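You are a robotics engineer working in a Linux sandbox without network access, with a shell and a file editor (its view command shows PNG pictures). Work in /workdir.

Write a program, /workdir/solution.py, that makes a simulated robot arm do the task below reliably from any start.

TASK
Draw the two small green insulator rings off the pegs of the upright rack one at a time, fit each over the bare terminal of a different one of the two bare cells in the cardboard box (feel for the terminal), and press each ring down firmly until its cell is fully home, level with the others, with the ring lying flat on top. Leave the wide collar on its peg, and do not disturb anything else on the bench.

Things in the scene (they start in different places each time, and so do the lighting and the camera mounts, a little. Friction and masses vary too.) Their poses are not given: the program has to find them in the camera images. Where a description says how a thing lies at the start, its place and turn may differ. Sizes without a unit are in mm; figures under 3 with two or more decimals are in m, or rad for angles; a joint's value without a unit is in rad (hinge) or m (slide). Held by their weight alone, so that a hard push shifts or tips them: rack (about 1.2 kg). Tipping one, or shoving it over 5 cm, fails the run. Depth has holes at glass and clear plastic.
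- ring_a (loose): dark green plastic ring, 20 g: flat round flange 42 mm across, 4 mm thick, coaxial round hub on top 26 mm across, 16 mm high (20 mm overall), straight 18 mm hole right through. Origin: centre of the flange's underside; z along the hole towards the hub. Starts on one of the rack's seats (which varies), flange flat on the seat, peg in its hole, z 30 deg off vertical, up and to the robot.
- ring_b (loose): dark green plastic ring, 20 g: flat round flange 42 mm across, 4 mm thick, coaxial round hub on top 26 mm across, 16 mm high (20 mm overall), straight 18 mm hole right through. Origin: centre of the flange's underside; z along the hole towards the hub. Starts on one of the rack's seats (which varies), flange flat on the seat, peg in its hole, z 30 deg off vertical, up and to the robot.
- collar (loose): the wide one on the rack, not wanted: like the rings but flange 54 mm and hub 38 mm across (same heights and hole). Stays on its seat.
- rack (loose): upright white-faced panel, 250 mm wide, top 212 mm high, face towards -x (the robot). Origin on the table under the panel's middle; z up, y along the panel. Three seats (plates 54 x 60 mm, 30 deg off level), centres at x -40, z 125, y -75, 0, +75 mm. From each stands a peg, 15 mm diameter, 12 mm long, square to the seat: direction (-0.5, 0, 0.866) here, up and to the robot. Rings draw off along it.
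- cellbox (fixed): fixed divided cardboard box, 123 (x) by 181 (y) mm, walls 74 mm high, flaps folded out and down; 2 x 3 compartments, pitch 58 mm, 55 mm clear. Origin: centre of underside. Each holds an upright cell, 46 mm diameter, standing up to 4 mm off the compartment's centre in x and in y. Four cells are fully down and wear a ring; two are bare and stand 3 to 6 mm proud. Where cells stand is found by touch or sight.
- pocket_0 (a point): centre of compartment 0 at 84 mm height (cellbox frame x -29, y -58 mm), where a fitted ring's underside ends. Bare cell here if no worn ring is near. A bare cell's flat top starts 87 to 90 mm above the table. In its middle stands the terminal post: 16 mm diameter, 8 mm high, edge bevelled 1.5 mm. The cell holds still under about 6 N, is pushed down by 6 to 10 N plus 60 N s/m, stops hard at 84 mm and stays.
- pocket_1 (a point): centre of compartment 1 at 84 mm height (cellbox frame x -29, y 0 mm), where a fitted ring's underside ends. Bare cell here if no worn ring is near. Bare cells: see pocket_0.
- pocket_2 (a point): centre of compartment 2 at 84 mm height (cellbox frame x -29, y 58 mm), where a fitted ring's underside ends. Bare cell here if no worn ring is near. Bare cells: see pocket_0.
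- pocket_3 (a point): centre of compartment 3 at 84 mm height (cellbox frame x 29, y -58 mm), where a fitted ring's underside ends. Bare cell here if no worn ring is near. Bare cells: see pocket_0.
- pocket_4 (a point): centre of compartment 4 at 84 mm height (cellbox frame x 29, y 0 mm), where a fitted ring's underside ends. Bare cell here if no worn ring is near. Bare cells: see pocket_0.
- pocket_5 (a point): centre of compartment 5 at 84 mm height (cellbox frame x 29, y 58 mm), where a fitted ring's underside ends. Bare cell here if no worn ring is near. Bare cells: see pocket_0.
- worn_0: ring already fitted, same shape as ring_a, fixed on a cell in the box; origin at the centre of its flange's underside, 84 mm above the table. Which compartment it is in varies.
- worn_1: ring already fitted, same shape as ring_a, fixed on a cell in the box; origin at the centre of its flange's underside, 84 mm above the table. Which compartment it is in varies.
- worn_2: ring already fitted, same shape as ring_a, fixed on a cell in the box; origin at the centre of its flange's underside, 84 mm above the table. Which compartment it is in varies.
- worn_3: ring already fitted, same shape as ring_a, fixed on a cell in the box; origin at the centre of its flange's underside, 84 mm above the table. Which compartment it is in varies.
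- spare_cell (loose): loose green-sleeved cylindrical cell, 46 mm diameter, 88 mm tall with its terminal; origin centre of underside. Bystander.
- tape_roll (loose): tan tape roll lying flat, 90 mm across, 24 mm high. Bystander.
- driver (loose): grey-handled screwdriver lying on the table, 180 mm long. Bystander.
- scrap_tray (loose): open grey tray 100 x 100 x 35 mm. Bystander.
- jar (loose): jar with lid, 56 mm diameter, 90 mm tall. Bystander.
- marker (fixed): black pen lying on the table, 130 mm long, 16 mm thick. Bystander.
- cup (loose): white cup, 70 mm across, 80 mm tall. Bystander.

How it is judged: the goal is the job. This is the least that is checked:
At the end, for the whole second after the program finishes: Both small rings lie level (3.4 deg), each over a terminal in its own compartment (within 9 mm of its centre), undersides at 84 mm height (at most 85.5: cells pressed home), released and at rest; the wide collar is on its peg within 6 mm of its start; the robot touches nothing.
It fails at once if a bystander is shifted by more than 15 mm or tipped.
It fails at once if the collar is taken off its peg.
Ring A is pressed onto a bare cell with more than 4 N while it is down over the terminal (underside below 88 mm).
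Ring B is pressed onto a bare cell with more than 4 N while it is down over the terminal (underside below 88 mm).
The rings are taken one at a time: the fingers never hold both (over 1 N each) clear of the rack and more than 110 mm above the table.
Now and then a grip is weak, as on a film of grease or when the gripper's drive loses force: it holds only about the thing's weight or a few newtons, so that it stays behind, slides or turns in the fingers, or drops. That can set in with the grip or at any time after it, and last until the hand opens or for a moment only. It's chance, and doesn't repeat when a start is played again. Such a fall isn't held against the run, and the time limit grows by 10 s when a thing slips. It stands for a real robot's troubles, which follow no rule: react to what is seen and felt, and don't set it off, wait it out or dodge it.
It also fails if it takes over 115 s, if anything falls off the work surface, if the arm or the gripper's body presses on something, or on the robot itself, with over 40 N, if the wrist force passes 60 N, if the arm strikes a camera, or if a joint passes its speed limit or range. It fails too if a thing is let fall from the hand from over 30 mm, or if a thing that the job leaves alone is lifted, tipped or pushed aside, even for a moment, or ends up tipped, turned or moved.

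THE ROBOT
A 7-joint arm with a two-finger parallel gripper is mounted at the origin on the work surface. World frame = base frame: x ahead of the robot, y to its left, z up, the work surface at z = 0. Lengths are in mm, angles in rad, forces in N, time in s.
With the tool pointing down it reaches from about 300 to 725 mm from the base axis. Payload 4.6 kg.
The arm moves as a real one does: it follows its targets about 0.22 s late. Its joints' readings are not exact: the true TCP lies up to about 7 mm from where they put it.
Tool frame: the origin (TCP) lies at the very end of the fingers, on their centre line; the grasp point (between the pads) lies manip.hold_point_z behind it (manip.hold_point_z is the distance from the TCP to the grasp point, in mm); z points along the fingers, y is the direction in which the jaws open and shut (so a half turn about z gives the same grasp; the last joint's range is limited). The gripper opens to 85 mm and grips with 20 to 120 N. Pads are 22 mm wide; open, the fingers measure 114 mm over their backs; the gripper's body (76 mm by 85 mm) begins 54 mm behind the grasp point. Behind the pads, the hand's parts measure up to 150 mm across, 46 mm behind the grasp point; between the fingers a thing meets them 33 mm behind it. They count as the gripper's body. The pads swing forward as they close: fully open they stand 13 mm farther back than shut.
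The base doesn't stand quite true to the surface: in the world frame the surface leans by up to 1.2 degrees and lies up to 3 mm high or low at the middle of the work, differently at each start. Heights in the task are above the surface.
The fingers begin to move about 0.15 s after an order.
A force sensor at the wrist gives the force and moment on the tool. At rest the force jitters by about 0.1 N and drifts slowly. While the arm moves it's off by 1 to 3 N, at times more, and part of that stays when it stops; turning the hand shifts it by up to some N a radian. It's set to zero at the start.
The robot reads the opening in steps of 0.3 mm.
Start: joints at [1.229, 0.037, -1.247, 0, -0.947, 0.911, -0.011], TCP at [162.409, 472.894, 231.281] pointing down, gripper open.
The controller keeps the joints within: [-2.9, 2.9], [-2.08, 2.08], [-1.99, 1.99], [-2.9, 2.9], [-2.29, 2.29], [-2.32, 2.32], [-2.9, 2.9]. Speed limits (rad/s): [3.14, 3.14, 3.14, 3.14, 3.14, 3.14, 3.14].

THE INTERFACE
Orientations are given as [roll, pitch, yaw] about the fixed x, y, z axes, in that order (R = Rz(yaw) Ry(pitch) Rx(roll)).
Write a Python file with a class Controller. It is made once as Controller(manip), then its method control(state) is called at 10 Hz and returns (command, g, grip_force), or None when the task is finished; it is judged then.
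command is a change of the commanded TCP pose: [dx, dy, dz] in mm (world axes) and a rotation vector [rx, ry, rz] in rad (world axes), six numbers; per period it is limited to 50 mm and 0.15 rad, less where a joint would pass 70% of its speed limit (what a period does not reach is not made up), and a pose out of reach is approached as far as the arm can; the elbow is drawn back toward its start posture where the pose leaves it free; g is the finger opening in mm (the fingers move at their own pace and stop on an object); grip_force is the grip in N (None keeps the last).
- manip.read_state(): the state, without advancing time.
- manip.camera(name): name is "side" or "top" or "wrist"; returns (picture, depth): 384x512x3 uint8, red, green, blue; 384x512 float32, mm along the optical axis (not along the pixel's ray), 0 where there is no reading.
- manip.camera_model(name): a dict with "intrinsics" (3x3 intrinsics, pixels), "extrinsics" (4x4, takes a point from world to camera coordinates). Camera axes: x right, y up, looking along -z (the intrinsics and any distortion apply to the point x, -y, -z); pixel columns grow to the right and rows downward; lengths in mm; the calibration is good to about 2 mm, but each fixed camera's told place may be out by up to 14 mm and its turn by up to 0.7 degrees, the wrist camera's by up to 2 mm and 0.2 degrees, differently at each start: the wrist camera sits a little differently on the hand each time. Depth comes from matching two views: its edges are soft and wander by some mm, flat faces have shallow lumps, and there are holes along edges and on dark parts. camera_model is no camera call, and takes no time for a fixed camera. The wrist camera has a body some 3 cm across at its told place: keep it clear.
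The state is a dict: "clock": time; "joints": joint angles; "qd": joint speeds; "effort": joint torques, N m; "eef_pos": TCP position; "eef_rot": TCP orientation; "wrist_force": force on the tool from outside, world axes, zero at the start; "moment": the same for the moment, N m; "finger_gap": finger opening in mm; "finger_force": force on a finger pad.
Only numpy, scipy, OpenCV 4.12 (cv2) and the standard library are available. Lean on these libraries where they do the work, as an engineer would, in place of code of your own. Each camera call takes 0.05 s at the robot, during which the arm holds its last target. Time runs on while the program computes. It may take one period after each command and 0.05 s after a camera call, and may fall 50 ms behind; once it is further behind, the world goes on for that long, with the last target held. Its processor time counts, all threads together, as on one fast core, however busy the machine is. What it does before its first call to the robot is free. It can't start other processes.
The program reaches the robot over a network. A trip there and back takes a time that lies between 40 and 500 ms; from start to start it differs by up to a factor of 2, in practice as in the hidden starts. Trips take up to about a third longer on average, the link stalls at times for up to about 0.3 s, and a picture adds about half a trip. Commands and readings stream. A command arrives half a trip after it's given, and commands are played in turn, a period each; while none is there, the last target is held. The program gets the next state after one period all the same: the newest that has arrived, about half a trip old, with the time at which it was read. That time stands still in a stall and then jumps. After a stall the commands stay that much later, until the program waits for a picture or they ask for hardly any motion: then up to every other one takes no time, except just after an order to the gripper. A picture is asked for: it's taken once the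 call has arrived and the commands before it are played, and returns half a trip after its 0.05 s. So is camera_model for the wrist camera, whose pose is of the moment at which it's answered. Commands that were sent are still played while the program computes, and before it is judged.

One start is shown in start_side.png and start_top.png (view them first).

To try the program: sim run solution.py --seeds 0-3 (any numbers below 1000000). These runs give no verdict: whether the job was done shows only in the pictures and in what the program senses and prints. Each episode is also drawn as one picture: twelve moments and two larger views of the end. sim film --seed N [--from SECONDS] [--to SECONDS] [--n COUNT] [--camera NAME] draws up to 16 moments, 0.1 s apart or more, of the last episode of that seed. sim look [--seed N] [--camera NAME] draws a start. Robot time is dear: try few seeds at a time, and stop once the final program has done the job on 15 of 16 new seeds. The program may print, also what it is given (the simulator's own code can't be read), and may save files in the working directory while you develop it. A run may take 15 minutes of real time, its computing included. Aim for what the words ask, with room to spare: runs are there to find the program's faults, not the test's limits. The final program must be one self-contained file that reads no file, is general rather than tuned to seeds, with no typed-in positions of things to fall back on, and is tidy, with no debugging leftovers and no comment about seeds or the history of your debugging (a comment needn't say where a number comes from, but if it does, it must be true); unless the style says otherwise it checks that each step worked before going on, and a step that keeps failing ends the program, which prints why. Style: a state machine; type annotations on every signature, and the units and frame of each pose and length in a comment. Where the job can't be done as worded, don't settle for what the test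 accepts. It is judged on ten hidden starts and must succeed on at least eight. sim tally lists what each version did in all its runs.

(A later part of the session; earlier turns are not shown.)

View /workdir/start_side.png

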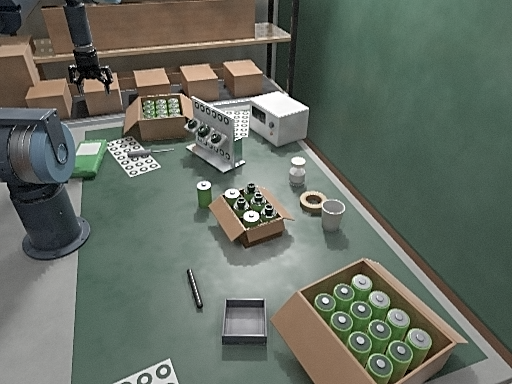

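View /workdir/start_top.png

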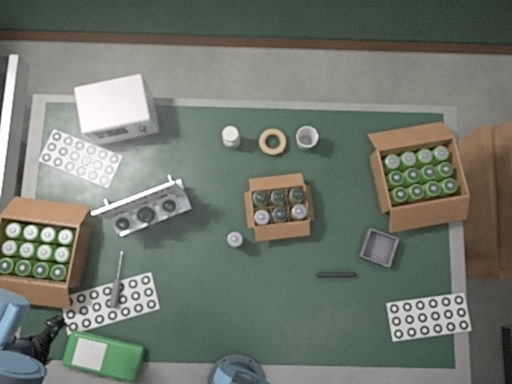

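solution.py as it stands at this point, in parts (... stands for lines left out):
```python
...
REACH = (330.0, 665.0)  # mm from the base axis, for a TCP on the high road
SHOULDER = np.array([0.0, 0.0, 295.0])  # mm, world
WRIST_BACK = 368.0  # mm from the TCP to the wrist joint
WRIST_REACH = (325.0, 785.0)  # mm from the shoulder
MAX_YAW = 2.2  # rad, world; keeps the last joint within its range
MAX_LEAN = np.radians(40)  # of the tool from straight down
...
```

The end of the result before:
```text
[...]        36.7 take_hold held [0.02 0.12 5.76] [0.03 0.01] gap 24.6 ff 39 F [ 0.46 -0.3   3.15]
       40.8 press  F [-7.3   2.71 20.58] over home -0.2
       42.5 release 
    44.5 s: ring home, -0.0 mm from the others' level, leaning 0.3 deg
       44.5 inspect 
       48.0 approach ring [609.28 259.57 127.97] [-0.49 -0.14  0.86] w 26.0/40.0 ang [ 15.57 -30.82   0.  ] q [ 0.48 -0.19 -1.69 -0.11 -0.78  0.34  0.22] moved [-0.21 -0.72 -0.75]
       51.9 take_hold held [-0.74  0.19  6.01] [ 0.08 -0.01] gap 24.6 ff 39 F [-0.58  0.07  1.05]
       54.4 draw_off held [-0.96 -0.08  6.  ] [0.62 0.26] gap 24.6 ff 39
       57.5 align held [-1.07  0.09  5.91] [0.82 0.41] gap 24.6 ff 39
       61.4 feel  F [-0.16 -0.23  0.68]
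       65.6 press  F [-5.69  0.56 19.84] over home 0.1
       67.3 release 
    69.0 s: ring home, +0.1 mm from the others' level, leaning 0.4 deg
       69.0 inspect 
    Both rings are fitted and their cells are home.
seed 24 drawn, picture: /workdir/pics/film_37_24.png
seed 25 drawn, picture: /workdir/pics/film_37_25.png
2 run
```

```bash
cd /workdir; sed -i 's/WRIST_REACH = (325.0, 785.0)/WRIST_REACH = (310.0, 785.0)/' solution.py; awk 'length>100{print FILENAME": "FNR}' solution.py; sed -n 1,500p solution.py
```

```bash
cd /workdir; sed -n '501,$p' solution.py
```

```text
"""Fit the two small insulator rings from the rack onto the two bare cells and press them home.

The top camera places the rack and the box roughly. All fine measuring is done by fitting
solid models to the wrist camera's depth, close to where the hand will work. The held ring and
the terminal are measured in one picture, so that errors of the arm and of the mount cancel.
The wrist force then tells whether the terminal is in the hole and whether the cell is home.

Units: mm, rad, N, s. Frames:
  world  the robot's base, as its joint readings have it
  tool   origin at the TCP, z along the fingers, y across the jaws, wrist camera on the +x side
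  part   (r, z) about a round part's own axis
  rack, box   origin on the table under the middle, z up, y along the long side
"""
from __future__ import annotations

from collections import Counter
from dataclasses import dataclass, replace
from enum import Enum, auto
from typing import Any, Callable, Generator, Iterable, Iterator, Optional, TypeVar

import cv2
import numpy as np
from scipy import ndimage
from scipy.optimize import least_squares
from scipy.spatial.transform import Rotation

Array = np.ndarray
Result = TypeVar("Result")
Steps = Generator[Array, None, Result]  # yields one arm command per period

PERIOD = 0.1  # s
UP = np.array([0.0, 0.0, 1.0])  # world

# Outlines of the round parts: (r, z) in mm, part frame, anticlockwise.
RING = np.array([(9, 0), (21, 0), (21, 4), (13, 4), (13, 20), (9, 20), (9, 0)], float)
BARE_CELL = np.array([(23, -12), (23, 0), (8, 0), (8, 6.5), (6.5, 8), (0, 8)], float)
RING_HEIGHT = 20.0  # mm
HUB_WIDTH = 26.0  # mm
FLANGE_WIDTH = 42.0  # mm
FLANGE_HEIGHT = 4.0  # mm
TERMINAL_HEIGHT = 8.0  # mm
HUB_RADII = (10.0, 15.5)  # mm; a narrower top is a terminal or a peg, a wider one the collar

AGREEMENT = 0.39  # least agreement of model and depth for a part to count as seen
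HELD_AGREEMENT = 0.28  # the same for a ring that the fingers partly hide

POCKETS = np.array([(x, y, 84.0) for x in (-29, 29) for y in (-58, 0, 58)])  # mm, box frame
SEATS = np.array([(-40.0, y, 125.0) for y in (-75, 0, 75)])  # mm, rack frame
PEG_AXIS = np.array([-0.5, 0.0, np.sqrt(0.75)])  # rack frame
PANEL = np.mgrid[0:1, -125:126:10, 92:213:10].reshape(3, -1).T.astype(float)  # mm, rack frame

MAP_STEP = 5.0  # mm per cell of a height map
MAP_CORNER = np.array([100.0, -700.0])  # mm, world x and y of cell (0, 0)
MAP_SHAPE = (160, 280)  # cells
CLUTTER_HEIGHT = 10.0  # mm above the table; what is lower counts as bare table
BANDS = (25.0, 78.0, 112.0, 165.0, 235.0)  # mm above the table: upper ends of the height bands

REACH = (330.0, 665.0)  # mm from the base axis, for a TCP on the high road
SHOULDER = np.array([0.0, 0.0, 295.0])  # mm, world
WRIST_BACK = 368.0  # mm from the TCP to the wrist joint
WRIST_REACH = (310.0, 785.0)  # mm from the shoulder
MAX_YAW = 2.2  # rad, world; keeps the last joint within its range
MAX_LEAN = np.radians(40)  # of the tool from straight down
MAX_SKEW = np.radians(33)  # of a held ring from the tool's axis, if it is to be fitted so
LOW_ROAD, HIGH_ROAD = 170.0, 240.0  # mm of the TCP above the table: over the box, over the rack
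STAND_OFF = 60.0  # mm; from this far the wrist camera sees past the fingers and a held ring
SHUT_GAP = 21.0  # mm; closing no further, a finger that slips off the hub cannot drag the rack
RELEASE_GAP = 35.0  # mm of opening that frees the hub and spares the neighbouring rings
GRIP_FORCE = 40.0  # N
TOUCH_FORCE = 3.5  # N; the ring rests on something
PRESS_FORCE = 20.0  # N; twice what a sliding cell resists with
BUMP_FORCE = 15.0  # N; ends a move that should touch nothing
# Offsets tried in turn while the ring lands on the terminal's top: mm, world x and y.
FEEL_OFFSETS = ((0, 0), (0, 0), (2.6, 0), (-1.3, 2.25), (-1.3, -2.25))
# Viewpoints about the place where a ring was lost: mm, away from the base and to the left.
SEARCH_OFFSETS = ((-50, 0), (-40, 130), (-40, -130), (-160, 0), (80, 0))
MAX_FAILURES = 5  # of one step, for one ring


class State(Enum):
    SURVEY = auto()
    READ_BOX = auto()
    READ_RACK = auto()
    APPROACH = auto()
    GRASP = auto()
    DRAW_OFF = auto()
    ALIGN = auto()
    FEEL = auto()
    PRESS = auto()
    RELEASE = auto()
    INSPECT = auto()
    SEARCH = auto()
    SET_DOWN = auto()
    DONE = auto()


class StepFailed(Exception):
    """A step's check did not pass; `retry` is the state from which to try again."""

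    def __init__(self, reason: str, retry: State) -> None:
        super().__init__(reason)
        self.retry = retry


# ---------------------------------------------------------------- geometry

@dataclass(frozen=True)
class Pose:
    """A frame in the world: origin `p` in mm, orientation `r`."""

    p: Array
    r: Rotation

    def to_world(self, points: Array) -> Array:
        return self.r.apply(points) + self.p

    def to_local(self, points: Array) -> Array:
        return self.r.apply(points - self.p, inverse=True)

    def shifted(self, shift: Array) -> Pose:
        """Moved by `shift` (mm, world)."""
        return Pose(self.p + shift, self.r)

    def backed(self, distance: float) -> Pose:
        """Moved `distance` mm against its own z axis."""
        return self.shifted(-distance * self.r.apply(UP))


@dataclass(frozen=True)
class Part:
    """A round part: its origin (mm) and unit axis, in the world unless said otherwise."""

    origin: Array
    axis: Array

    def to_world(self, frame: Pose) -> Part:
        return Part(frame.to_world(self.origin), frame.r.apply(self.axis))

    def to_local(self, frame: Pose) -> Part:
        return Part(frame.to_local(self.origin), frame.r.apply(self.axis, inverse=True))

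    def cylindrical(self, points: Array) -> tuple[Array, Array]:
        """The part-frame r and z of points, mm."""
        offset = points - self.origin
        z = offset @ self.axis
        return np.linalg.norm(offset - z[..., None] * self.axis, axis=-1), z


@dataclass(frozen=True)
class Grasp:
    """A grip: the tool's pose (world), the width gripped (mm), the opening to come in at (mm)."""

    pose: Pose
    width: float
    opening: float


def unit(vector: Array) -> Array:
    return vector / np.linalg.norm(vector)


def angle_between(a: Array, b: Array) -> float:
    """Between two unit vectors, rad."""
    return float(np.arccos(np.clip(a @ b, -1.0, 1.0)))


def square_to(axis: Array) -> Array:
    """Two unit vectors (rows) square to the axis and to each other."""
    return np.linalg.svd(axis[None])[2][1:]


def bearing(point: Array) -> float:
    """The direction of a world point from the base axis, rad."""
    return float(np.arctan2(point[1], point[0]))


def tool_rotation(yaw: float, pitch: float = 0.0, roll: float = 0.0) -> Rotation:
    """Tool to world, from angles (rad) that are zero with the fingers down, camera ahead."""
    return Rotation.from_euler("ZYX", [yaw, pitch, roll + np.pi])


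def tool_angles(rotation: Rotation) -> Array:
    """The inverse of `tool_rotation`."""
    return (rotation * Rotation.from_euler("x", np.pi)).as_euler("ZYX")


def voxels(points: Array, size: float) -> Array:
    """One of the points out of each cube of `size` mm."""
    keys = np.floor(points / size).astype(np.int64) @ (1, 1 << 16, 1 << 32)
    return points[np.unique(keys, return_index=True)[1]]


def thinned(points: Array, count: int) -> Array:
    """About `count` of the points, evenly picked."""
    return points[::max(1, len(points) // count)]


# ---------------------------------------------------------------- perception

@dataclass(frozen=True)
class Table:
    """The work surface: world z = slope . (x, y) + level, mm."""

    slope: Array
    level: float

    @staticmethod
    def fit(points: Array) -> Table:
        """From world points (mm), most of the low ones of which lie on the table."""
        low = thinned(points[np.abs(points[:, 2]) < 35], 5000)
        terms = np.c_[low[:, :2], np.ones(len(low))]
        plane = np.array([0.0, 0.0, np.median(low[:, 2])])
        for gate in (25, 12, 6, 3):  # mm
            near = np.abs(terms @ plane - low[:, 2]) < gate
            plane = np.linalg.lstsq(terms[near], low[near, 2], rcond=None)[0]
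        return Table(plane[:2], float(plane[2]))

    @property
    def normal(self) -> Array:
        return unit(np.r_[-self.slope, 1.0])

    def height(self, points: Array) -> Array:
        """Of world points above the table, mm."""
        return points[..., 2] - points[..., :2] @ self.slope - self.level

    def above(self, place: Array, height: float) -> Array:
        """The world point `height` mm above the table at the x and y of `place`."""
        return np.r_[place[:2], place[:2] @ self.slope + self.level + height]

    def frame(self, place: Array, yaw: float) -> Pose:
        """The frame of a thing that stands on the table at `place` (mm, world)."""
        lean = Rotation.from_rotvec(np.cross(UP, self.normal))
        return Pose(self.above(place, 0.0), lean * Rotation.from_euler("z", yaw))


class View:
    """One picture with its depth; `camera` is the camera's frame (world), looking along -z."""

    def __init__(self, picture: Array, depth: Array, intrinsics: Array, camera: Pose) -> None:
        self.picture, self.depth, self.intrinsics, self.camera = picture, depth, intrinsics, camera
        rows, columns = np.indices(depth.shape)
        rays = np.dstack([(columns - intrinsics[0, 2]) / intrinsics[0, 0],
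                          (intrinsics[1, 2] - rows) / intrinsics[1, 1], -np.ones(depth.shape)])
        self.grid = (rays * depth[..., None]) @ camera.r.as_matrix().T + camera.p  # mm, world
        self.points = self.grid[depth > 0]  # mm, world
        filled = np.where(depth > 0, depth, cv2.dilate(depth, None))
        step = cv2.morphologyEx(filled, cv2.MORPH_GRADIENT, np.ones((3, 3)))  # mm
        self.firm = (depth > 0) & (step < 12)  # pixels that are read and not on a soft edge
        self.table = Table.fit(self.points)

    def near(self, centre: Array, radius: float) -> Array:
        """The world points within `radius` mm of `centre`."""
        return self.points[np.linalg.norm(self.points - centre, axis=1) < radius]

    def depth_beyond(self, points: Array) -> Array:
        """How far behind each world point the camera saw a surface, mm; NaN for no reading."""
        local = self.camera.to_local(points) * (1, -1, -1)
        pixels = local @ self.intrinsics.T
        seen = ndimage.map_coordinates(self.depth, pixels[:, 1::-1].T / pixels[:, 2], order=0)
        return np.where(seen > 0, seen - local[:, 2], np.nan)

    def height_map(self) -> Array:
        """The highest reading above the table in each map cell, mm; -inf where there is none."""
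        cells = np.floor((self.points[:, :2] - MAP_CORNER) / MAP_STEP + 0.5).astype(int)
        inside = np.all((cells >= 0) & (cells < MAP_SHAPE), axis=1)
        heights = np.full(MAP_SHAPE, -np.inf)
        np.maximum.at(heights, tuple(cells[inside].T), self.table.height(self.points[inside]))
        return heights


def camera_pose(model: dict[str, Array]) -> Pose:
    """The frame (world) of a camera, from its model."""
    matrix = np.linalg.inv(model["extrinsics"])
    return Pose(matrix[:3, 3], Rotation.from_matrix(matrix[:3, :3]))


def box_bands(x: Array, y: Array) -> Array:
    """The height band expected at (x, y) (mm, box frame); -1 where any will do."""
    x, y = np.abs(x), np.abs(y)
    bands = np.full(x.shape, -1)
    bands[(x < 130) & (y < 135) & ((x > 112) | (y > 120))] = 0  # the table all round
    bands[((x < 95) & (x > 58) & (y < 85)) | ((x < 58) & (y > 87) & (y < 105))] = 1  # flaps
    bands[np.hypot(x - 29, np.minimum(y, np.abs(y - 58))) < 18] = 2  # cells
    return bands


def rack_bands(x: Array, y: Array) -> Array:
    """The height band expected at (x, y) (mm, rack frame); -1 where any will do."""
    y = np.abs(y)
    bands = np.full(x.shape, -1)
    bands[(x > -105) & (x < -80) & (y < 125)] = 0  # the table in front
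    bands[(x > -62) & (x < -18) & (np.minimum(y, np.abs(y - 75)) < 26)] = 3  # seats
    bands[(np.abs(x) < 5) & (y < 122)] = 4  # the panel's top
    return bands


def match_bands(view: View, model: Callable[[Array, Array], Array],
                yaws: Iterable[float]) -> tuple[Pose, float]:
    """The frame (world) at which a model fits the height map best, and a score from 0 to 1."""
    heights = view.height_map()
    seen = np.isfinite(heights)
    found = np.where(seen, np.digitize(heights, BANDS), -1)
    x, y = np.mgrid[-32:33, -32:33] * MAP_STEP

    def share(mask: Array, region: Array) -> Array:
        kernel = region.astype(np.float32) / np.count_nonzero(region)
        return cv2.filter2D(mask.astype(np.float32), -1, kernel, borderType=cv2.BORDER_CONSTANT)

    matches = []
    for yaw in yaws:
        expected = model(np.cos(yaw) * x + np.sin(yaw) * y, np.cos(yaw) * y - np.sin(yaw) * x)
        score = np.ones(MAP_SHAPE)
        for band in np.unique(expected[expected >= 0]):
            region = expected == band
            visible = share(seen, region)
            score *= share(found == band, region) / np.maximum(visible, 0.25) * (9 + visible) / 10
        cell = np.unravel_index(score.argmax(), MAP_SHAPE)
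        matches.append((float(score[cell]), cell, yaw))
    best, cell, yaw = max(matches)
    return view.table.frame(MAP_CORNER + MAP_STEP * np.array(cell), yaw), best


def crown(view: View, seat: Part) -> tuple[Array, float]:
    """The centre (mm, world) and radius (mm) of the highest flat top over a seat or pocket."""
    points = view.near(seat.origin, 50)
    r, z = seat.cylindrical(points)
    over = (r < 22) & (z > -5) & (z < 32)
    if np.count_nonzero(over) < 100:
        return seat.origin, 0.0
    level = np.abs(z - np.percentile(z[over], 96)) < 2
    top = points[level & over]
    top = points[level & (Part(top.mean(axis=0), seat.axis).cylindrical(points)[0] < 26)]
    centre = top.mean(axis=0)
    return centre, float(np.percentile(Part(centre, seat.axis).cylindrical(top)[0], 90))


def surface_distance(points: Array, outline: Array, part: Part, eye: Array) -> Array:
    """From world points to the nearest face of a part that looks towards `eye`, signed, mm."""
    r, z = part.cylindrical(points)
    start, edge = outline[:-1, :, None], np.diff(outline, axis=0)[:, :, None]
    offset = np.stack([r, z]) - start
    along = np.clip((offset * edge).sum(axis=1) / (edge * edge).sum(axis=1), 0, 1)
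    offset = offset - along[:, None] * edge
    normal_r, normal_z = edge[:, 1], -edge[:, 0]
    outward = (points - part.origin - z[:, None] * part.axis) / np.maximum(r, 1e-6)[:, None]
    sight = eye - points
    facing = normal_r * (outward * sight).sum(axis=1) + normal_z * (sight @ part.axis) > 0
    distance = np.where(facing, np.hypot(offset[:, 0], offset[:, 1]), 50.0)
    signed = np.copysign(distance, offset[:, 0] * normal_r + offset[:, 1] * normal_z)
    return np.take_along_axis(signed, distance.argmin(axis=0)[None], axis=0)[0]


def fit_part(points: Array, outline: Array, guess: Part, eye: Array,
             gates: tuple[float, ...] = (6.0, 2.0)) -> Part:
    """Refine a part's pose on the world points within each gate (mm) of its surface in turn."""
    sideways = square_to(guess.axis)

    def posed(x: Array) -> Part:
        return Part(guess.origin + x[:3], unit(guess.axis + x[3:] @ sideways / RING_HEIGHT))

    def misfit(x: Array, chosen: Array) -> Array:
        return surface_distance(chosen, outline, posed(x), eye)

    x = np.zeros(5)
    for gate in gates:
        chosen = thinned(points[np.abs(misfit(x, points)) < gate], 1000)
        if len(chosen) < 30:
            break
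        x = least_squares(misfit, x, args=(chosen,), loss="cauchy", f_scale=gate / 4,
                          ftol=1e-3, max_nfev=20).x
    return posed(x)


def agreement(view: View, outline: Array, part: Part) -> float:
    """The share of a part's near side seen where it should be, less twice that seen through."""
    turn = np.linspace(0, 2 * np.pi, 36, endpoint=False)
    outward = np.c_[np.cos(turn), np.sin(turn)] @ square_to(part.axis)
    sight = unit(view.camera.p - part.origin)
    gaps, weights = [], []
    for start, end in zip(outline[:-1], outline[1:]):
        length = float(np.linalg.norm(end - start))
        facing = (outward * (end - start)[1] - part.axis * (end - start)[0]) @ sight / length
        for r, z in np.linspace(start, end, 6)[1:-1]:
            gaps.append(view.depth_beyond(part.origin + r * outward + z * part.axis))
            weights.append(np.maximum(facing, 0) * length * r)
    gap, weight = np.concatenate(gaps), np.concatenate(weights)
    read = max(weight @ np.isfinite(gap), 0.6 * weight.sum())
    return float(weight @ ((np.abs(gap) < 2.0) - 2.0 * (gap > 3.5)) / read)


def measure(view: View, outline: Array, guess: Part, points: Optional[Array] = None,
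            least: float = AGREEMENT) -> Optional[Part]:
    """The pose (world) of a part near `guess`, or None if the picture does not bear it out."""
    if points is None:
        points = view.near(guess.origin, 38)
        points = points[view.table.height(points) > 1.5]
    part = fit_part(points, outline, guess, view.camera.p)
    return part if agreement(view, outline, part) > least else None


def recognise_ring(view: View, points: Array, least: float = AGREEMENT) -> Optional[Part]:
    """The pose of a ring, lying any way up, that makes up the given world points."""
    if len(points) < 80:
        return None
    centre, sample = points.mean(axis=0), thinned(points, 200)
    axes = [unit(axis) for axis in np.mgrid[-1:2, -1:2, -1:2].reshape(3, -1).T
            if np.abs(axis).sum() in (1, 3)]
    middle = centre - 4.0 * unit(view.camera.p - centre)
    fits = [fit_part(sample, RING, Part(middle - 7.0 * axis, axis), view.camera.p, (24.0, 6.0))
            for axis in axes]
    best = max(fits, key=lambda fit: agreement(view, RING, fit))
    return measure(view, RING, best, points, least)


def within_ring(points: Array, ring: Part, margin: float) -> Array:
    """Which world points lie in a ring's convex hull grown by `margin` mm."""
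    r, z = ring.cylindrical(points)
    radius = np.interp(z, (FLANGE_HEIGHT, RING_HEIGHT), (FLANGE_WIDTH, HUB_WIDTH)) / 2
    return (r < radius + margin) & (z > -margin) & (z < RING_HEIGHT + margin)


def stray_rings(view: View, known: list[Part], collar: Part, place: Array) -> Iterator[Part]:
    """Rings (world) other than the known ones, from `place` (mm, world) outwards."""
    hue, saturation, _ = cv2.split(cv2.cvtColor(cv2.blur(view.picture, (3, 3)), cv2.COLOR_RGB2HSV))
    heights = view.table.height(view.grid)
    green = view.firm & (hue > 55) & (hue < 100) & (saturation > 20)
    green &= (heights > 2) & (heights < 165)
    for part, margin in [(collar, 10.0), *((ring, 3.5) for ring in known)]:
        green[green] = ~within_ring(view.grid[green], part, margin)
    raised = green & (heights > 7)
    labels, _ = ndimage.label(ndimage.binary_dilation(raised))
    sizes = np.bincount(labels[raised])
    blobs = [view.grid[raised & (labels == label)] for label in np.flatnonzero(sizes > 50)]
    centres = [blob.mean(axis=0) for blob in blobs if 15 < np.ptp(blob, axis=0).max() < 75]
    points = view.grid[green]
    for centre in sorted(centres, key=lambda centre: np.linalg.norm(centre[:2] - place[:2]))[:5]:
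        ring = recognise_ring(view, points[np.linalg.norm(points - centre, axis=1) < 32])
        if ring is not None and view.table.height(ring.origin + RING_HEIGHT / 2 * ring.axis) > 5:
            yield ring


# ---------------------------------------------------------------- planning

def pad_setback(gap: float) -> float:
    """How far the fingertips stand behind the TCP at an opening, mm."""
    return 13.0 * (gap / 85.0) ** 2


def clearance(obstacles: Array, grasp: Grasp) -> float:
    """The room (mm) between world points and the hand on its way in along the fingers."""
    shut, wide, tips = grasp.width / 2, grasp.opening / 2, -pad_setback(grasp.width)
    # Blocks that run back along the tool: x from, x to, |y| from, |y| to, front z (mm, tool).
    # Pads and fingers are true to size; knuckles, body and camera have 8 mm to spare.
    blocks = np.array([(-11, 11, shut, wide + 7.5, tips), (-12, 12, shut, wide + 14, tips - 5),
                       (-22, 22, -1, wide + 42, -35), (-28, 28, -1, 80, -52),
                       (-51, 51, -1, 51, -65), (-65, 110, -1, 65, -118)])[:, :, None]
    x, y, z = grasp.pose.to_local(obstacles).T
    outside = np.maximum.reduce([blocks[:, 0] - x, x - blocks[:, 1], z - blocks[:, 4],
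                                 np.where(blocks[:, 2] > 0, blocks[:, 2] - np.abs(y), -np.inf),
                                 np.abs(y) - blocks[:, 3]]).min(axis=0)
    return float(np.partition(outside, 2)[2])  # two stray readings are let pass


def within_reach(pose: Pose) -> bool:
    """Whether the arm can take a tool pose (world) without folding up or stretching out."""
    span = np.linalg.norm(pose.backed(WRIST_BACK).p - SHOULDER)
    return WRIST_REACH[0] < span < WRIST_REACH[1] and abs(tool_angles(pose.r)[0]) < MAX_YAW


def best_grasp(options: list[tuple[float, Grasp]], obstacles: Array) -> Optional[Grasp]:
    """The cheapest of (cost, grasp) that the hand can come down to; lack of room costs extra."""
    best, lowest = None, np.inf
    for cost, grasp in sorted(options, key=lambda option: option[0]):
        if cost >= lowest:
            break
        room = clearance(obstacles, grasp)
        cost += 0.5 * max(0.0, 4.0 - room) + 2.0 * max(0.0, 1.0 - room)
        if room < -1.0 or cost >= lowest:  # depth noise takes over 1 mm from the true room
            continue
        way_down = [grasp.pose.backed(STAND_OFF).shifted(rise * UP) for rise in (30, 60, 100, 140)]
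        if within_reach(grasp.pose) and within_reach(way_down[-1]) and all(
                clearance(obstacles, replace(grasp, pose=pose)) > 3 for pose in way_down):
            best, lowest = grasp, cost
    return best


def grips(ring: Part, rotation: Rotation) -> list[tuple[float, Grasp]]:
    """The (cost, grasp) of each grip on a ring (world) for a tool with its jaws square to it."""
    matrix = rotation.as_matrix()
    sine, _, cosine = ring.axis @ matrix * (1, 1, -1)
    skew = abs(np.arctan2(sine, cosine))  # rad
    # A hold: cost, width (mm), a z on the ring's axis (mm), the fingertips from there (mm, tool).
    # By the rim: tips past the flange's middle, or where room is short only their lower corner.
    corner = np.clip(20 * matrix[2, 0], -7, 7)
    holds = [(cost, FLANGE_WIDTH, FLANGE_HEIGHT / 2, (x, 0.0, z))
             for cost, x, z in ((4.0, 0.0, 6.0), (4.8, corner, 3.5), (5.6, corner, 1.5))]
    if abs(sine) > 0.6:  # or across a chord short of the middle, where friction still holds
        rimward = -np.sign(sine) * np.array([cosine, 0.0, sine])
        holds += [(4.5 + 0.2 * short, 2 * np.sqrt((FLANGE_WIDTH / 2) ** 2 - short ** 2),
                   FLANGE_HEIGHT / 2, short * rimward + (x, 0.0, 0.0))
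```

```text
                  for short in (4.0, 8.0, 10.5) for x in (0.0, -5.0, 5.0)]
    if skew < np.radians(72):  # by the hub: the pads' lowest corner 3 mm above the flange, or more
        inset, depth = max(11 - 16 * abs(sine), 4.0), 4 * sine ** 2  # mm, hub's axis in the pad
        height = FLANGE_HEIGHT + 3 + inset * abs(sine) + depth * cosine
        holds += [(2.0 * (skew > MAX_SKEW - 0.03) + 0.3 * shy, HUB_WIDTH, height,
                   (np.sign(sine) * (11 - inset), 0.0, depth - shy)) for shy in (0.0, 3.0, 6.0)]
    options = []
    for cost, width, height, tips in holds:
        tcp = ring.origin + height * ring.axis + matrix @ (tips + pad_setback(width) * UP)
        options += [(cost + 3 * skew + extra, Grasp(Pose(tcp, rotation), width, width + play))
                    for extra, play in ((0.0, 14.0), (0.6, 7.0))]
    return options


def plan_grasp(ring: Part, obstacles: Array, handy_yaw: float) -> Optional[Grasp]:
    """The best free grip on a ring (world): along its axis by the hub wherever that will do."""
    options = []
    level = np.cross(ring.axis, UP) if abs(ring.axis[2]) < 0.99 else (0.0, 1.0, 0.0)
    first = unit(np.cross(np.cross(ring.axis, level), ring.axis))
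    turn = np.radians(np.arange(0, 360, 10))
    for across in np.c_[np.cos(turn), np.sin(turn)] @ [first, np.cross(ring.axis, first)]:
        for skew in np.radians(np.arange(-180, 180, 7.5)):
            along = np.sin(skew) * np.cross(across, ring.axis) - np.cos(skew) * ring.axis
            if -along[2] > np.cos(MAX_LEAN):
                rotation = Rotation.from_matrix(np.c_[np.cross(across, along), across, along])
                yaw, _, roll = tool_angles(rotation)
                if within_reach(Pose(ring.origin, rotation)):
                    options += [(cost + abs(roll) + 0.3 * abs(yaw - handy_yaw), grasp)
                                for cost, grasp in grips(ring, rotation)]
    return best_grasp(options, obstacles)


def plan_set_down(heights: Array, place: Array, pitch: float) -> Optional[Pose]:
    """A tool pose (world), pitched by `pitch` rad, on a bare patch of a map near `place`."""
    taken = heights > CLUTTER_HEIGHT
    room = ndimage.distance_transform_edt(~taken) * MAP_STEP
    obstacles = np.c_[MAP_CORNER + MAP_STEP * np.argwhere(taken), heights[taken]]
    spots = MAP_CORNER + 4 * MAP_STEP * np.argwhere(room[::4, ::4] > 80)
    spots = spots[np.abs(np.linalg.norm(spots, axis=1) - 500) < 120]
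    options = [(np.linalg.norm(spot - place[:2]) + 100 * abs(turn), spot, bearing(spot) + turn)
               for spot in spots for turn in (0.0, 0.8, -0.8, 1.6, -1.6)]
    for _, spot, yaw in sorted(options, key=lambda option: option[0]):
        pose = Pose(np.r_[spot, 10.0], tool_rotation(yaw, pitch))
        if (within_reach(pose) and within_reach(pose.shifted(HIGH_ROAD * UP))
                and clearance(obstacles, Grasp(pose, 0.0, 70.0)) > 30):
            return pose
    return None


# ---------------------------------------------------------------- the arm

class Arm:
    """Motion, gripper and wrist camera. The generators yield one command per period."""

    def __init__(self, manip: Any) -> None:
        self.manip = manip
        self.state: dict[str, Any] = {}
        self.target = Pose(np.zeros(3), Rotation.identity())  # the commanded TCP, world
        self.opening = 85.0  # mm, commanded
        self.holding = False  # whether a ring should be between the pads
        self.mount = Pose(np.zeros(3), Rotation.identity())  # the wrist camera, tool frame
        self.intrinsics = np.eye(3)
        self.force_zero = np.zeros(3)  # N, world

    @property
    def pose(self) -> Pose:
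        """The TCP as last read, world."""
        return Pose(np.array(self.state["eef_pos"]),
                    Rotation.from_euler("xyz", self.state["eef_rot"]))

    @property
    def force(self) -> Array:
        """On the tool since the last `tare`: N, world."""
        return self.state["wrist_force"] - self.force_zero

    @property
    def gap(self) -> float:
        """Between the pads as last read, mm."""
        return float(self.state["finger_gap"])

    @property
    def empty(self) -> bool:
        """Whether the fingers have closed as far as they are ever told to, on nothing."""
        return self.gap < SHUT_GAP + 1.2 and self.state["finger_force"] < 0.5

    def start(self) -> Pose:
        """Learn where the wrist camera is told to sit; returns the resting pose (world)."""
        self.target = tool = self.pose
        model = self.manip.camera_model("wrist")
        camera = camera_pose(model)
        self.intrinsics = model["intrinsics"]
        self.mount = Pose(tool.to_local(camera.p), tool.r.inv() * camera.r)
        return tool

    def centre_mount(self, view: View) -> None:
        """Correct the mount sideways so that the open pads are seen evenly about the TCP."""
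        x, y, z = self.pose.to_local(view.points).T
        on_pad = (np.abs(x) < 6) & (z > -35) & (z < -15)
        on_pad &= np.abs(np.abs(y) - self.gap / 2) < 5
        sides = [y[on_pad & (y > 0)], y[on_pad & (y < 0)]]
        if min(map(len, sides)) > 20:
            self.mount = self.mount.shifted(np.array([0, -np.mean([*map(np.median, sides)]), 0]))

    def step(self, pose: Pose) -> Steps[None]:
        """Command a pose (world) for one period, and check that a held ring is still there."""
        command = np.r_[pose.p - self.target.p, (pose.r * self.target.r.inv()).as_rotvec()]
        self.target = pose
        yield command
        if self.holding and self.empty:
            self.holding = False
            raise StepFailed("the ring slipped out of the fingers", State.SEARCH)

    def wait(self, seconds: float) -> Steps[None]:
        until = self.state["clock"] + seconds - PERIOD / 2
        while self.state["clock"] < until:
            yield from self.step(self.target)

    def follow(self, path: list[Pose], speed: float = 350.0,
               force_limit: float = np.inf) -> Steps[bool]:
        """Run through poses (world) at `speed` mm/s; False if over `force_limit` N resisted."""
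        heading = (path[-1].p - self.target.p) / (np.linalg.norm(path[-1].p - self.target.p) + 1e-6)
        knots = np.array([np.r_[pose.p, tool_angles(pose.r)] for pose in [self.target, *path]])
        legs = np.diff(knots, axis=0)
        times = np.r_[0, np.cumsum(np.maximum(np.linalg.norm(legs[:, :3], axis=1) / speed,
                                              np.linalg.norm(legs[:, 3:], axis=1) / 1.1) + 1e-6)]
        ticks = np.arange(-PERIOD, times[-1] + 3 * PERIOD, PERIOD)
        samples = np.array([np.interp(ticks, times, column) for column in knots.T]).T
        for sample in ndimage.uniform_filter1d(samples, 5, axis=0, mode="nearest"):
            yield from self.step(Pose(sample[:3], tool_rotation(*sample[3:])))
            if -self.force @ heading > force_limit:
                yield from self.step(self.pose)
                return False
        return True

    def settle(self) -> Steps[None]:
        """Wait until the readings show the arm at rest after the last command."""
        began = self.state["clock"]
        while self.state["clock"] < began + 2.0:
            arrived = np.linalg.norm(self.pose.p - self.target.p) < 0.8
            if np.abs(self.state["qd"]).max() < 0.008 and (
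                    arrived or self.state["clock"] > began + 0.8):
                return
            yield from self.step(self.target)

    def reach(self, path: list[Pose], speed: float = 350.0) -> Steps[bool]:
        """Run through free space and come to rest; False if the last pose is out of reach."""
        for _ in range(2):
            yield from self.follow(path, speed)
            yield from self.settle()
            turn = (self.pose.r * path[-1].r.inv()).magnitude()
            if np.linalg.norm(self.pose.p - path[-1].p) < 1.5 and turn < 0.02:
                return True
            self.target, path = self.pose, path[-1:]
        return False

    def tare(self) -> None:
        """Take the present wrist force as zero. The arm must be at rest and touch nothing."""
        self.force_zero = np.array(self.state["wrist_force"])

    def open(self, gap: float) -> Steps[bool]:
        """Let go and open to `gap` mm; False if the fingers did not get there."""
        self.opening, self.holding = gap, False
        until = self.state["clock"] + 2.5
        while self.gap < gap - 2 and self.state["clock"] < until:
            yield from self.step(self.target)
        return self.gap >= gap - 2

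    def close(self) -> Steps[bool]:
        """Close the fingers; True if they stopped on something."""
        self.opening = SHUT_GAP
        opened, until = self.gap, self.state["clock"] + 2.5
        while self.state["clock"] < until:
            previous = self.gap
            yield from self.wait(2 * PERIOD)
            if abs(self.gap - previous) < 0.5 and self.gap < opened - 2:
                break
        self.holding = not self.empty
        return self.holding

    def look(self) -> View:
        """A wrist picture. The arm must be at rest."""
        picture, depth = self.manip.camera("wrist")
        self.state = self.manip.read_state()
        tool = self.pose
        return View(picture, depth, self.intrinsics,
                    Pose(tool.to_world(self.mount.p), tool.r * self.mount.r))


# ---------------------------------------------------------------- the job

class Controller:
    """The state machine. Each state is a generator that returns the next state."""

    bench: Array  # height map at the start, without the arm: mm above the table
    table: Table
    rack: Pose  # world
    box: Pose  # world
    collar: Part  # world
    ring: Part  # the ring in work as last seen lying, world
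    grasp: Grasp
    held: Part  # the ring in the hand, tool frame
    lost_at: Array  # mm, world: where to look for the ring in work

    def __init__(self, manip: Any) -> None:
        self.manip = manip
        self.arm = Arm(manip)
        self.cells: list[Part] = []  # bare cells' tops, world; the first is the one in work
        self.worn: list[Part] = []  # rings that are home, world
        self.racked: list[Part] = []  # rings that wait on the rack, world
        self.scenery = np.zeros((0, 3))  # mm, world: all that was seen standing on the table
        self.failures: Counter[State] = Counter()
        self.program = self.run()

    def control(self, state: dict[str, Any]) -> Optional[tuple[Array, float, float]]:
        self.arm.state = state
        command = next(self.program, None)
        return None if command is None else (command, self.arm.opening, GRIP_FORCE)

    def run(self) -> Steps[None]:
        handlers: dict[State, Callable[[], Steps[State]]] = {
            State.SURVEY: self.survey, State.READ_BOX: self.read_box,
            State.READ_RACK: self.read_rack, State.APPROACH: self.approach,
            State.GRASP: self.take_hold, State.DRAW_OFF: self.draw_off,
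            State.ALIGN: self.align, State.FEEL: self.feel, State.PRESS: self.press,
            State.RELEASE: self.release, State.INSPECT: self.inspect,
            State.SEARCH: self.search, State.SET_DOWN: self.set_down}
        state = State.SURVEY
        while state is not State.DONE:
            try:
                state = yield from handlers[state]()
            except StepFailed as failure:
                self.failures[state] += 1
                print(f"{self.arm.state['clock']:.1f} s, {state.name}: {failure}")
                if self.failures[state] >= MAX_FAILURES:
                    print(f"Stopped: {state.name} failed {MAX_FAILURES} times.")
                    return
                if state is not State.SEARCH:
                    self.lost_at = self.arm.pose.p
                state = failure.retry
        print("Both rings are fitted and their cells are home.")

    # ---- helpers

    def travel(self, goal: Pose, retry: State) -> Steps[None]:
        """Go up, across and down to a tool pose (world), over the rack's panel if it is near."""
        start = self.arm.target
        line = self.rack.to_local(np.linspace(start.p, goal.p, 20))
        near_rack = np.any((np.abs(line[:, 0] + 20) < 110) & (np.abs(line[:, 1]) < 210))
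        road = HIGH_ROAD if near_rack else LOW_ROAD
        path = [end.shifted(UP * max(0.0, road - self.table.height(end.p)))
                for end in (start, goal)]
        if not (yield from self.arm.reach([*path, goal])):
            raise StepFailed("the arm did not get to its pose", retry)

    def look(self) -> tuple[View, Array]:
        """A wrist picture and its firm points (mm, world) off the hand, which join the scenery."""
        view = self.arm.look()
        points = voxels(view.grid[view.firm], 3.0)
        x, y, z = self.arm.pose.to_local(points).T
        points = points[(np.abs(x) > np.where(z < -60, 55, 30)) | (np.abs(y) > 85) | (z > 25)]
        standing = points[view.table.height(points) > CLUTTER_HEIGHT]
        self.scenery = voxels(np.vstack([standing, self.scenery]), 7.0)
        return view, points

    def scenery_about(self, place: Array, spared: float) -> Array:
        """Remembered points (mm, world) within the hand's range of a place, but `spared` mm off."""
        points = np.vstack([self.scenery, self.rack.to_world(PANEL)])
        distance = np.linalg.norm(points - place, axis=1)
        return points[(distance > spared) & (distance < 280)]

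    def find_grasp(self, view: View, points: Array, ring: Part, yaw: float) -> Optional[Grasp]:
        """Plan a grip on a ring among a picture's points (mm, world) and the scenery."""
        near = (np.linalg.norm(points - ring.origin, axis=1) < 60) & ~within_ring(points, ring, 3)
        underneath = [view.table.above(ring.origin[:2] + offset, 0.0)
                      for offset in np.mgrid[-40:41:5, -40:41:5].reshape(2, -1).T]
        return plan_grasp(
            ring, np.vstack([points[near], underneath, self.scenery_about(ring.origin, 55)]), yaw)

    def find_stray(self, view: View, place: Array, radius: float) -> Optional[Part]:
        """The ring in work, if it is seen within `radius` mm of `place` (mm, world)."""
        for ring in stray_rings(view, self.worn + self.racked, self.collar, place):
            # Things up off the table away from the rack and the box belong to other stock.
            aside = min(np.linalg.norm((ring.origin - thing.p)[:2])
                        for thing in (self.rack, self.box)) > 140
            if np.linalg.norm(ring.origin - place) < radius and not (
                    aside and self.table.height(ring.origin) > 45):
                return ring
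        return None

    def measure_held(self, view: View) -> None:
        """Update the ring's pose in the hand from a picture."""
        tool = self.arm.pose
        points = view.near(tool.p, 42)
        x, y, z = tool.to_local(points).T
        on_fingers = (np.abs(x) < 14) & (np.abs(y) > self.arm.gap / 2 - 1.5) & (z < 1.5)
        points = points[~on_fingers & (z > -28)]
< truncated lines 297-314 >
... def above_home(self, point: Array) -> float:
        """The height (mm) of a world point over the undersides of the rings that are home."""
        return float(np.mean([(point - ring.origin) @ self.table.normal for ring in self.worn]))

    def on_terminal(self, ring: Part) -> bool:
        """Whether a ring (world) lies round the terminal of the cell in work."""
        r, z = Part(self.cells[0].origin, self.table.normal).cylindrical(ring.origin)
        return r < 4 and z < 3 and angle_between(ring.axis, self.table.normal) < 0.15

    # ---- states

    def survey(self) -> Steps[State]:
        """Place the rack and the box roughly, from the top camera."""
        yield from self.arm.step(self.arm.start())
        model = self.manip.camera_model("top")
        view = View(*self.manip.camera("top"), model["intrinsics"], camera_pose(model))
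        self.box, box_score = match_bands(view, box_bands, np.radians(np.arange(-90, 90, 6)))
        self.rack, rack_score = match_bands(view, rack_bands, np.radians(np.arange(-60, 61, 4)))
        if min(box_score, rack_score) < 0.45:
            raise StepFailed(f"the top camera shows no clear box ({box_score:.2f}) "
                             f"or rack ({rack_score:.2f})", State.SURVEY)
        heights = ndimage.median_filter(view.height_map(), 3)
        self.bench, self.table = np.where(heights < BANDS[-1], heights, 0.0), view.table
        return State.READ_BOX

    def read_box(self) -> Steps[State]:
        """Look into the box: which cells are bare, and where each cell stands."""
        ahead = unit(np.r_[self.box.p[:2], 0.0])
        post = self.table.above(self.box.p - 20 * ahead, 200 + 10 * self.failures[State.READ_BOX])
        yield from self.travel(Pose(post, tool_rotation(bearing(post))), State.READ_BOX)
        view, _ = self.look()
        self.arm.centre_mount(view)
        yaws = self.box.r.as_euler("ZYX")[0] + np.radians(np.arange(-8, 9, 2))
        box, normal = match_bands(view, box_bands, yaws)[0], view.table.normal
        cells, worn = [], []
        for pocket in box.to_world(POCKETS):
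            top, radius = crown(view, Part(pocket, normal))
            if radius < HUB_RADII[0]:
                cells.append(measure(view, BARE_CELL, Part(top - TERMINAL_HEIGHT * normal, normal)))
            else:
                worn.append(measure(view, RING, Part(top - RING_HEIGHT * normal, normal)))
        if len(cells) != 2 or any(part is None for part in cells + worn):
            raise StepFailed("two bare cells and four worn rings are not seen", State.READ_BOX)
        self.box, self.table, self.cells, self.worn = box, view.table, cells, worn
        return State.READ_RACK

    def read_rack(self) -> Steps[State]:
        """Look along the pegs and tell the small rings from the collar."""
        yaw = self.rack.r.as_euler("ZYX")[0]
        distance = 115 + 10 * self.failures[State.READ_RACK]  # mm from the middle seat
        post = self.rack.to_world(SEATS[1] + distance * PEG_AXIS)
        yield from self.travel(Pose(post, tool_rotation(yaw, -np.pi / 6)), State.READ_RACK)
        view, _ = self.look()
        rack = match_bands(view, rack_bands, yaw + np.radians(np.arange(-8, 9, 2)))[0]
        axis = rack.r.apply(PEG_AXIS)
        crowns = [crown(view, Part(seat, axis)) for seat in rack.to_world(SEATS)]
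        rings = [measure(view, RING, Part(top - RING_HEIGHT * axis, axis))
                 for top, radius in crowns if HUB_RADII[0] < radius < HUB_RADII[1]]
        collars = [Part(top - RING_HEIGHT * axis, axis)
                   for top, radius in crowns if radius >= HUB_RADII[1]]
        if len(rings) != 2 or len(collars) != 1 or any(ring is None for ring in rings):
            raise StepFailed("two small rings and the collar are not seen", State.READ_RACK)
        self.rack, self.racked, self.collar = rack, rings, collars[0]
        return self.choose_ring()

    def choose_ring(self) -> State:
        """Take the next ring of the rack in work, with the jaws along the panel."""
        self.ring = self.racked.pop(0)
        rotation = tool_rotation(self.rack.r.as_euler("ZYX")[0], -np.pi / 6)
        self.grasp = min(grips(self.ring, rotation), key=lambda option: option[0])[1]
        return State.APPROACH

    def approach(self) -> Steps[State]:
        """Stand off from the ring, measure it from there and settle on the grip."""
        self.arm.opening = self.grasp.opening
        post = self.grasp.pose.backed(STAND_OFF)
        x, y, z = post.to_local(self.arm.target.p)
        if (self.arm.target.r * post.r.inv()).magnitude() < 0.2 and (
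                np.hypot(x, y) < (100 if z < 0 else 10)):  # above the ring, or in line with it
            yield from self.arm.reach([post], 200.0)
        else:
            yield from self.travel(post, State.SEARCH)
        view, points = self.look()
        ring = measure(view, RING, self.ring) or self.find_stray(view, self.ring.origin, 25.0)
        grasp = ring and self.find_grasp(view, points, ring, tool_angles(post.r)[0])
        if grasp is None:
            raise StepFailed("no ring with room to grip it is seen here", State.SEARCH)
        self.ring, self.grasp = ring, grasp
        return State.GRASP

    def take_hold(self) -> Steps[State]:
        """Bring the fingers round the ring and close them."""
        arm, grasp = self.arm, self.grasp
        arm.opening = grasp.opening
        if (arm.target.r * grasp.pose.r.inv()).magnitude() > 0.2:
            yield from self.travel(grasp.pose.backed(STAND_OFF), State.SEARCH)
        if not (yield from arm.reach([grasp.pose.backed(STAND_OFF - 15), grasp.pose.backed(20)],
                                     150.0)):
            raise StepFailed("the arm did not get to the ring", State.SEARCH)
        arm.tare()
        free = yield from arm.follow([grasp.pose], 35.0, BUMP_FORCE)
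        yield from arm.settle()
        if not free or np.linalg.norm(arm.force) > BUMP_FORCE:
            raise StepFailed("the fingers met something on the way in", State.SEARCH)
        if not (yield from arm.close()):
            raise StepFailed("the fingers did not close on the ring", State.SEARCH)
        if arm.state["finger_force"] < GRIP_FORCE / 4:
            yield from arm.open(grasp.opening)
            raise StepFailed("the grip is weak", State.APPROACH)
        self.held = self.ring.to_local(arm.pose)
        return State.PRESS if self.on_terminal(self.ring) else State.DRAW_OFF

    def draw_off(self) -> Steps[State]:
        """Draw the ring off its peg, or up from where it lies, and see that it came along."""
        arm = self.arm
        on_peg = np.linalg.norm(self.rack.to_world(SEATS) - self.ring.origin, axis=1).min() < 20
        clear = arm.target.shifted(15 * self.ring.axis) if on_peg else arm.target.backed(15)
        try:
            if not (yield from arm.follow([clear], 35.0, 25.0)):
                raise StepFailed("the ring is caught", State.APPROACH)
            yield from arm.reach([clear.backed(STAND_OFF - 15)], 150.0)
        except StepFailed as failure:  # the ring is most likely where it was
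            yield from arm.open(self.grasp.opening)
            raise StepFailed(str(failure), State.APPROACH) from failure
        self.measure_held(arm.look())
        return State.ALIGN if self.fit_to_place() else State.SET_DOWN

    def align(self) -> Steps[State]:
        """Carry the ring over its cell and measure both in one picture."""
        cell = self.cells[0].origin
        seated = best_grasp(
            [(0.3 * abs(turn), Grasp(self.carrying_pose(0.0, tool_rotation(bearing(cell) + turn)),
                                     HUB_WIDTH, RELEASE_GAP))
             for turn in np.radians(np.arange(-120, 121, 15))], self.scenery_about(cell, 32))
        if seated is None:
            raise StepFailed("there is no room at the cell for this grip", State.SET_DOWN)
        yield from self.travel(seated.pose.backed(STAND_OFF + 15), State.ALIGN)
        view = self.arm.look()
        self.measure_held(view)
        if not self.fit_to_place():
            raise StepFailed("the ring has turned in the fingers", State.SET_DOWN)
        found = measure(view, BARE_CELL, self.cells[0])
        if found is None:
            raise StepFailed("the bare cell is not seen", State.ALIGN)
        self.cells[0] = found
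        self.worn = [measure(view, RING, ring) or ring for ring in self.worn]
        return State.FEEL

    def feel(self) -> Steps[State]:
        """Lower the hole over the terminal, and feel whether the terminal has gone in."""
        arm, normal = self.arm, self.table.normal
        offset = np.r_[FEEL_OFFSETS[self.failures[State.FEEL]], 0.0]
        level = self.carrying_pose(TERMINAL_HEIGHT, arm.target.r).shifted(offset)
        yield from arm.follow([level.shifted(40 * normal), level.shifted(16 * normal)], 120.0)
        yield from arm.reach([level.shifted(3 * normal)], 30.0)
        arm.tare()
        depth = min(3.0, self.above_home(self.cells[0].origin) + 1.5)  # mm the cell could give
        free = yield from arm.follow([level.shifted(-depth * normal)], 8.0, BUMP_FORCE)
        yield from arm.settle()
        for _ in range(3):  # give way to the terminal's bevel
            sideways = arm.force - (arm.force @ normal) * normal
            if np.linalg.norm(sideways) < 2.5:
                break
            yield from arm.step(arm.target.shifted(0.6 * unit(sideways)))
            yield from arm.wait(0.7)
        if not free or arm.force @ normal > TOUCH_FORCE:
            yield from arm.follow([arm.target.shifted(15 * normal)], 40.0)
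            raise StepFailed("the ring rests on top of the terminal", State.ALIGN)
        return State.PRESS

    def press(self) -> Steps[State]:
        """Push the cell down until the force shows that it has met its stop."""
        arm, normal = self.arm, self.table.normal
        start = arm.target
        to_home = self.above_home(start.to_world(self.held.origin))  # mm
        yield from arm.follow([start.shifted(-max(to_home, 0.0) * normal)], 6.0, PRESS_FORCE)
        firm, clock = 0.0, arm.state["clock"]  # s for which the push has been firm
        deadline = clock + 12.0
        while firm < 0.6:
            fresh, clock = arm.state["clock"] > clock, arm.state["clock"]
            push = float(arm.force @ normal)
            firm = firm + PERIOD * fresh if push > 0.85 * PRESS_FORCE else 0.0
            advance = np.clip(0.1 * (PRESS_FORCE - push), -4.0, 2.0) * PERIOD * fresh  # mm
            if clock > deadline or (start.p - arm.target.p) @ normal > to_home + 16:
                raise StepFailed("the cell's stop was not felt", State.RELEASE)
            yield from arm.step(arm.target.shifted(-advance * normal))
        return State.RELEASE

    def release(self) -> Steps[State]:
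        """Ease off, open the fingers and lift them clear."""
        arm, normal = self.arm, self.table.normal
        yield from arm.step(arm.pose.shifted(0.3 * normal))
        yield from arm.wait(0.3)
        if not (yield from arm.open(RELEASE_GAP)):
            raise StepFailed("the fingers did not open", State.RELEASE)
        yield from arm.follow([arm.target.shifted(20 * normal)], 60.0)
        return State.INSPECT

    def inspect(self) -> Steps[State]:
        """See that the ring lies flat round the terminal, level with the other rings."""
        arm, normal = self.arm, self.table.normal
        yield from arm.reach([arm.target.backed(STAND_OFF - 10)], 200.0)
        view, _ = self.look()
        self.worn = [measure(view, RING, ring) or ring for ring in self.worn]
        top, _ = crown(view, Part(self.cells[0].origin, normal))
        ring = measure(view, RING, Part(top - RING_HEIGHT * normal, normal))
        if ring is None or not self.on_terminal(ring):
            raise StepFailed("the ring is not on the terminal", State.SEARCH)
        proud, lean = self.above_home(ring.origin), angle_between(ring.axis, normal)
        if proud > 0.8 or lean > np.radians(2.5):
            raise StepFailed(f"the ring stands {proud:.1f} mm proud and leans by "
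                             f"{np.degrees(lean):.1f} deg", State.SEARCH)
        print(f"{arm.state['clock']:.1f} s: ring home, {proud:+.1f} mm from the others' level, "
              f"leaning {np.degrees(lean):.1f} deg")
        self.worn.append(ring)
        self.cells.pop(0)
        self.failures.clear()
        return self.choose_ring() if self.cells else State.DONE

    def search(self) -> Steps[State]:
        """Open the hand and find the ring in work, wherever it has got to."""
        arm = self.arm
        yield from arm.open(max(arm.opening, self.grasp.opening))
        if self.table.height(arm.target.p) < LOW_ROAD:
            yield from arm.follow([arm.target.backed(STAND_OFF - 10)], 150.0)
        for offset in np.roll(SEARCH_OFFSETS, -self.failures[State.SEARCH], axis=0):
            post = self.table.frame(self.lost_at, bearing(self.lost_at)).to_world(np.r_[offset, 0])
            radius = np.linalg.norm(post[:2])
            post = self.table.above(post * np.clip(radius, *REACH) / radius, HIGH_ROAD)
            yield from self.travel(Pose(post, tool_rotation(bearing(post))), State.SEARCH)
            view, points = self.look()
            ring = self.find_stray(view, self.lost_at, np.inf)
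            if ring is not None:
                self.lost_at = ring.origin
                grasp = self.find_grasp(view, points, ring, bearing(ring.origin))
                if grasp is not None:
                    self.ring, self.grasp = ring, grasp
                    return State.APPROACH
        raise StepFailed("no ring with room to grip it is found", State.SEARCH)

    def set_down(self) -> Steps[State]:
        """Lay a ring that is held askew on the table, turned as far upright as the hand can."""
        arm = self.arm
        skew = np.arctan2(self.held.axis[0], -self.held.axis[2])  # rad, about the jaws' axis
        goal = plan_set_down(self.bench, arm.pose.p, np.clip(-skew, -MAX_LEAN, MAX_LEAN))
        if goal is None:
            raise StepFailed("there is no free patch of table", State.SET_DOWN)
        yield from self.travel(Pose(self.table.above(goal.p, 80.0), goal.r), State.SET_DOWN)
        table = arm.look().table
        turn = np.linspace(0, 2 * np.pi, 24)
        outward = np.c_[np.cos(turn), np.sin(turn)] @ square_to(self.held.axis)
        extent = np.vstack([self.held.origin + r * outward + z * self.held.axis for r, z in RING]
                           + [(x, 0, -pad_setback(arm.gap)) for x in (-11, 11)])  # mm, tool
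        low = arm.target.shifted(UP * (3.0 - table.height(arm.target.to_world(extent)).min()))
        arm.tare()
        yield from arm.follow([low.shifted(15 * UP)], 120.0)
        yield from arm.follow([low], 25.0, BUMP_FORCE)
        yield from arm.settle()
        yield from arm.open(self.grasp.width + 20)
        self.lost_at = arm.pose.p
        return State.SEARCH
```

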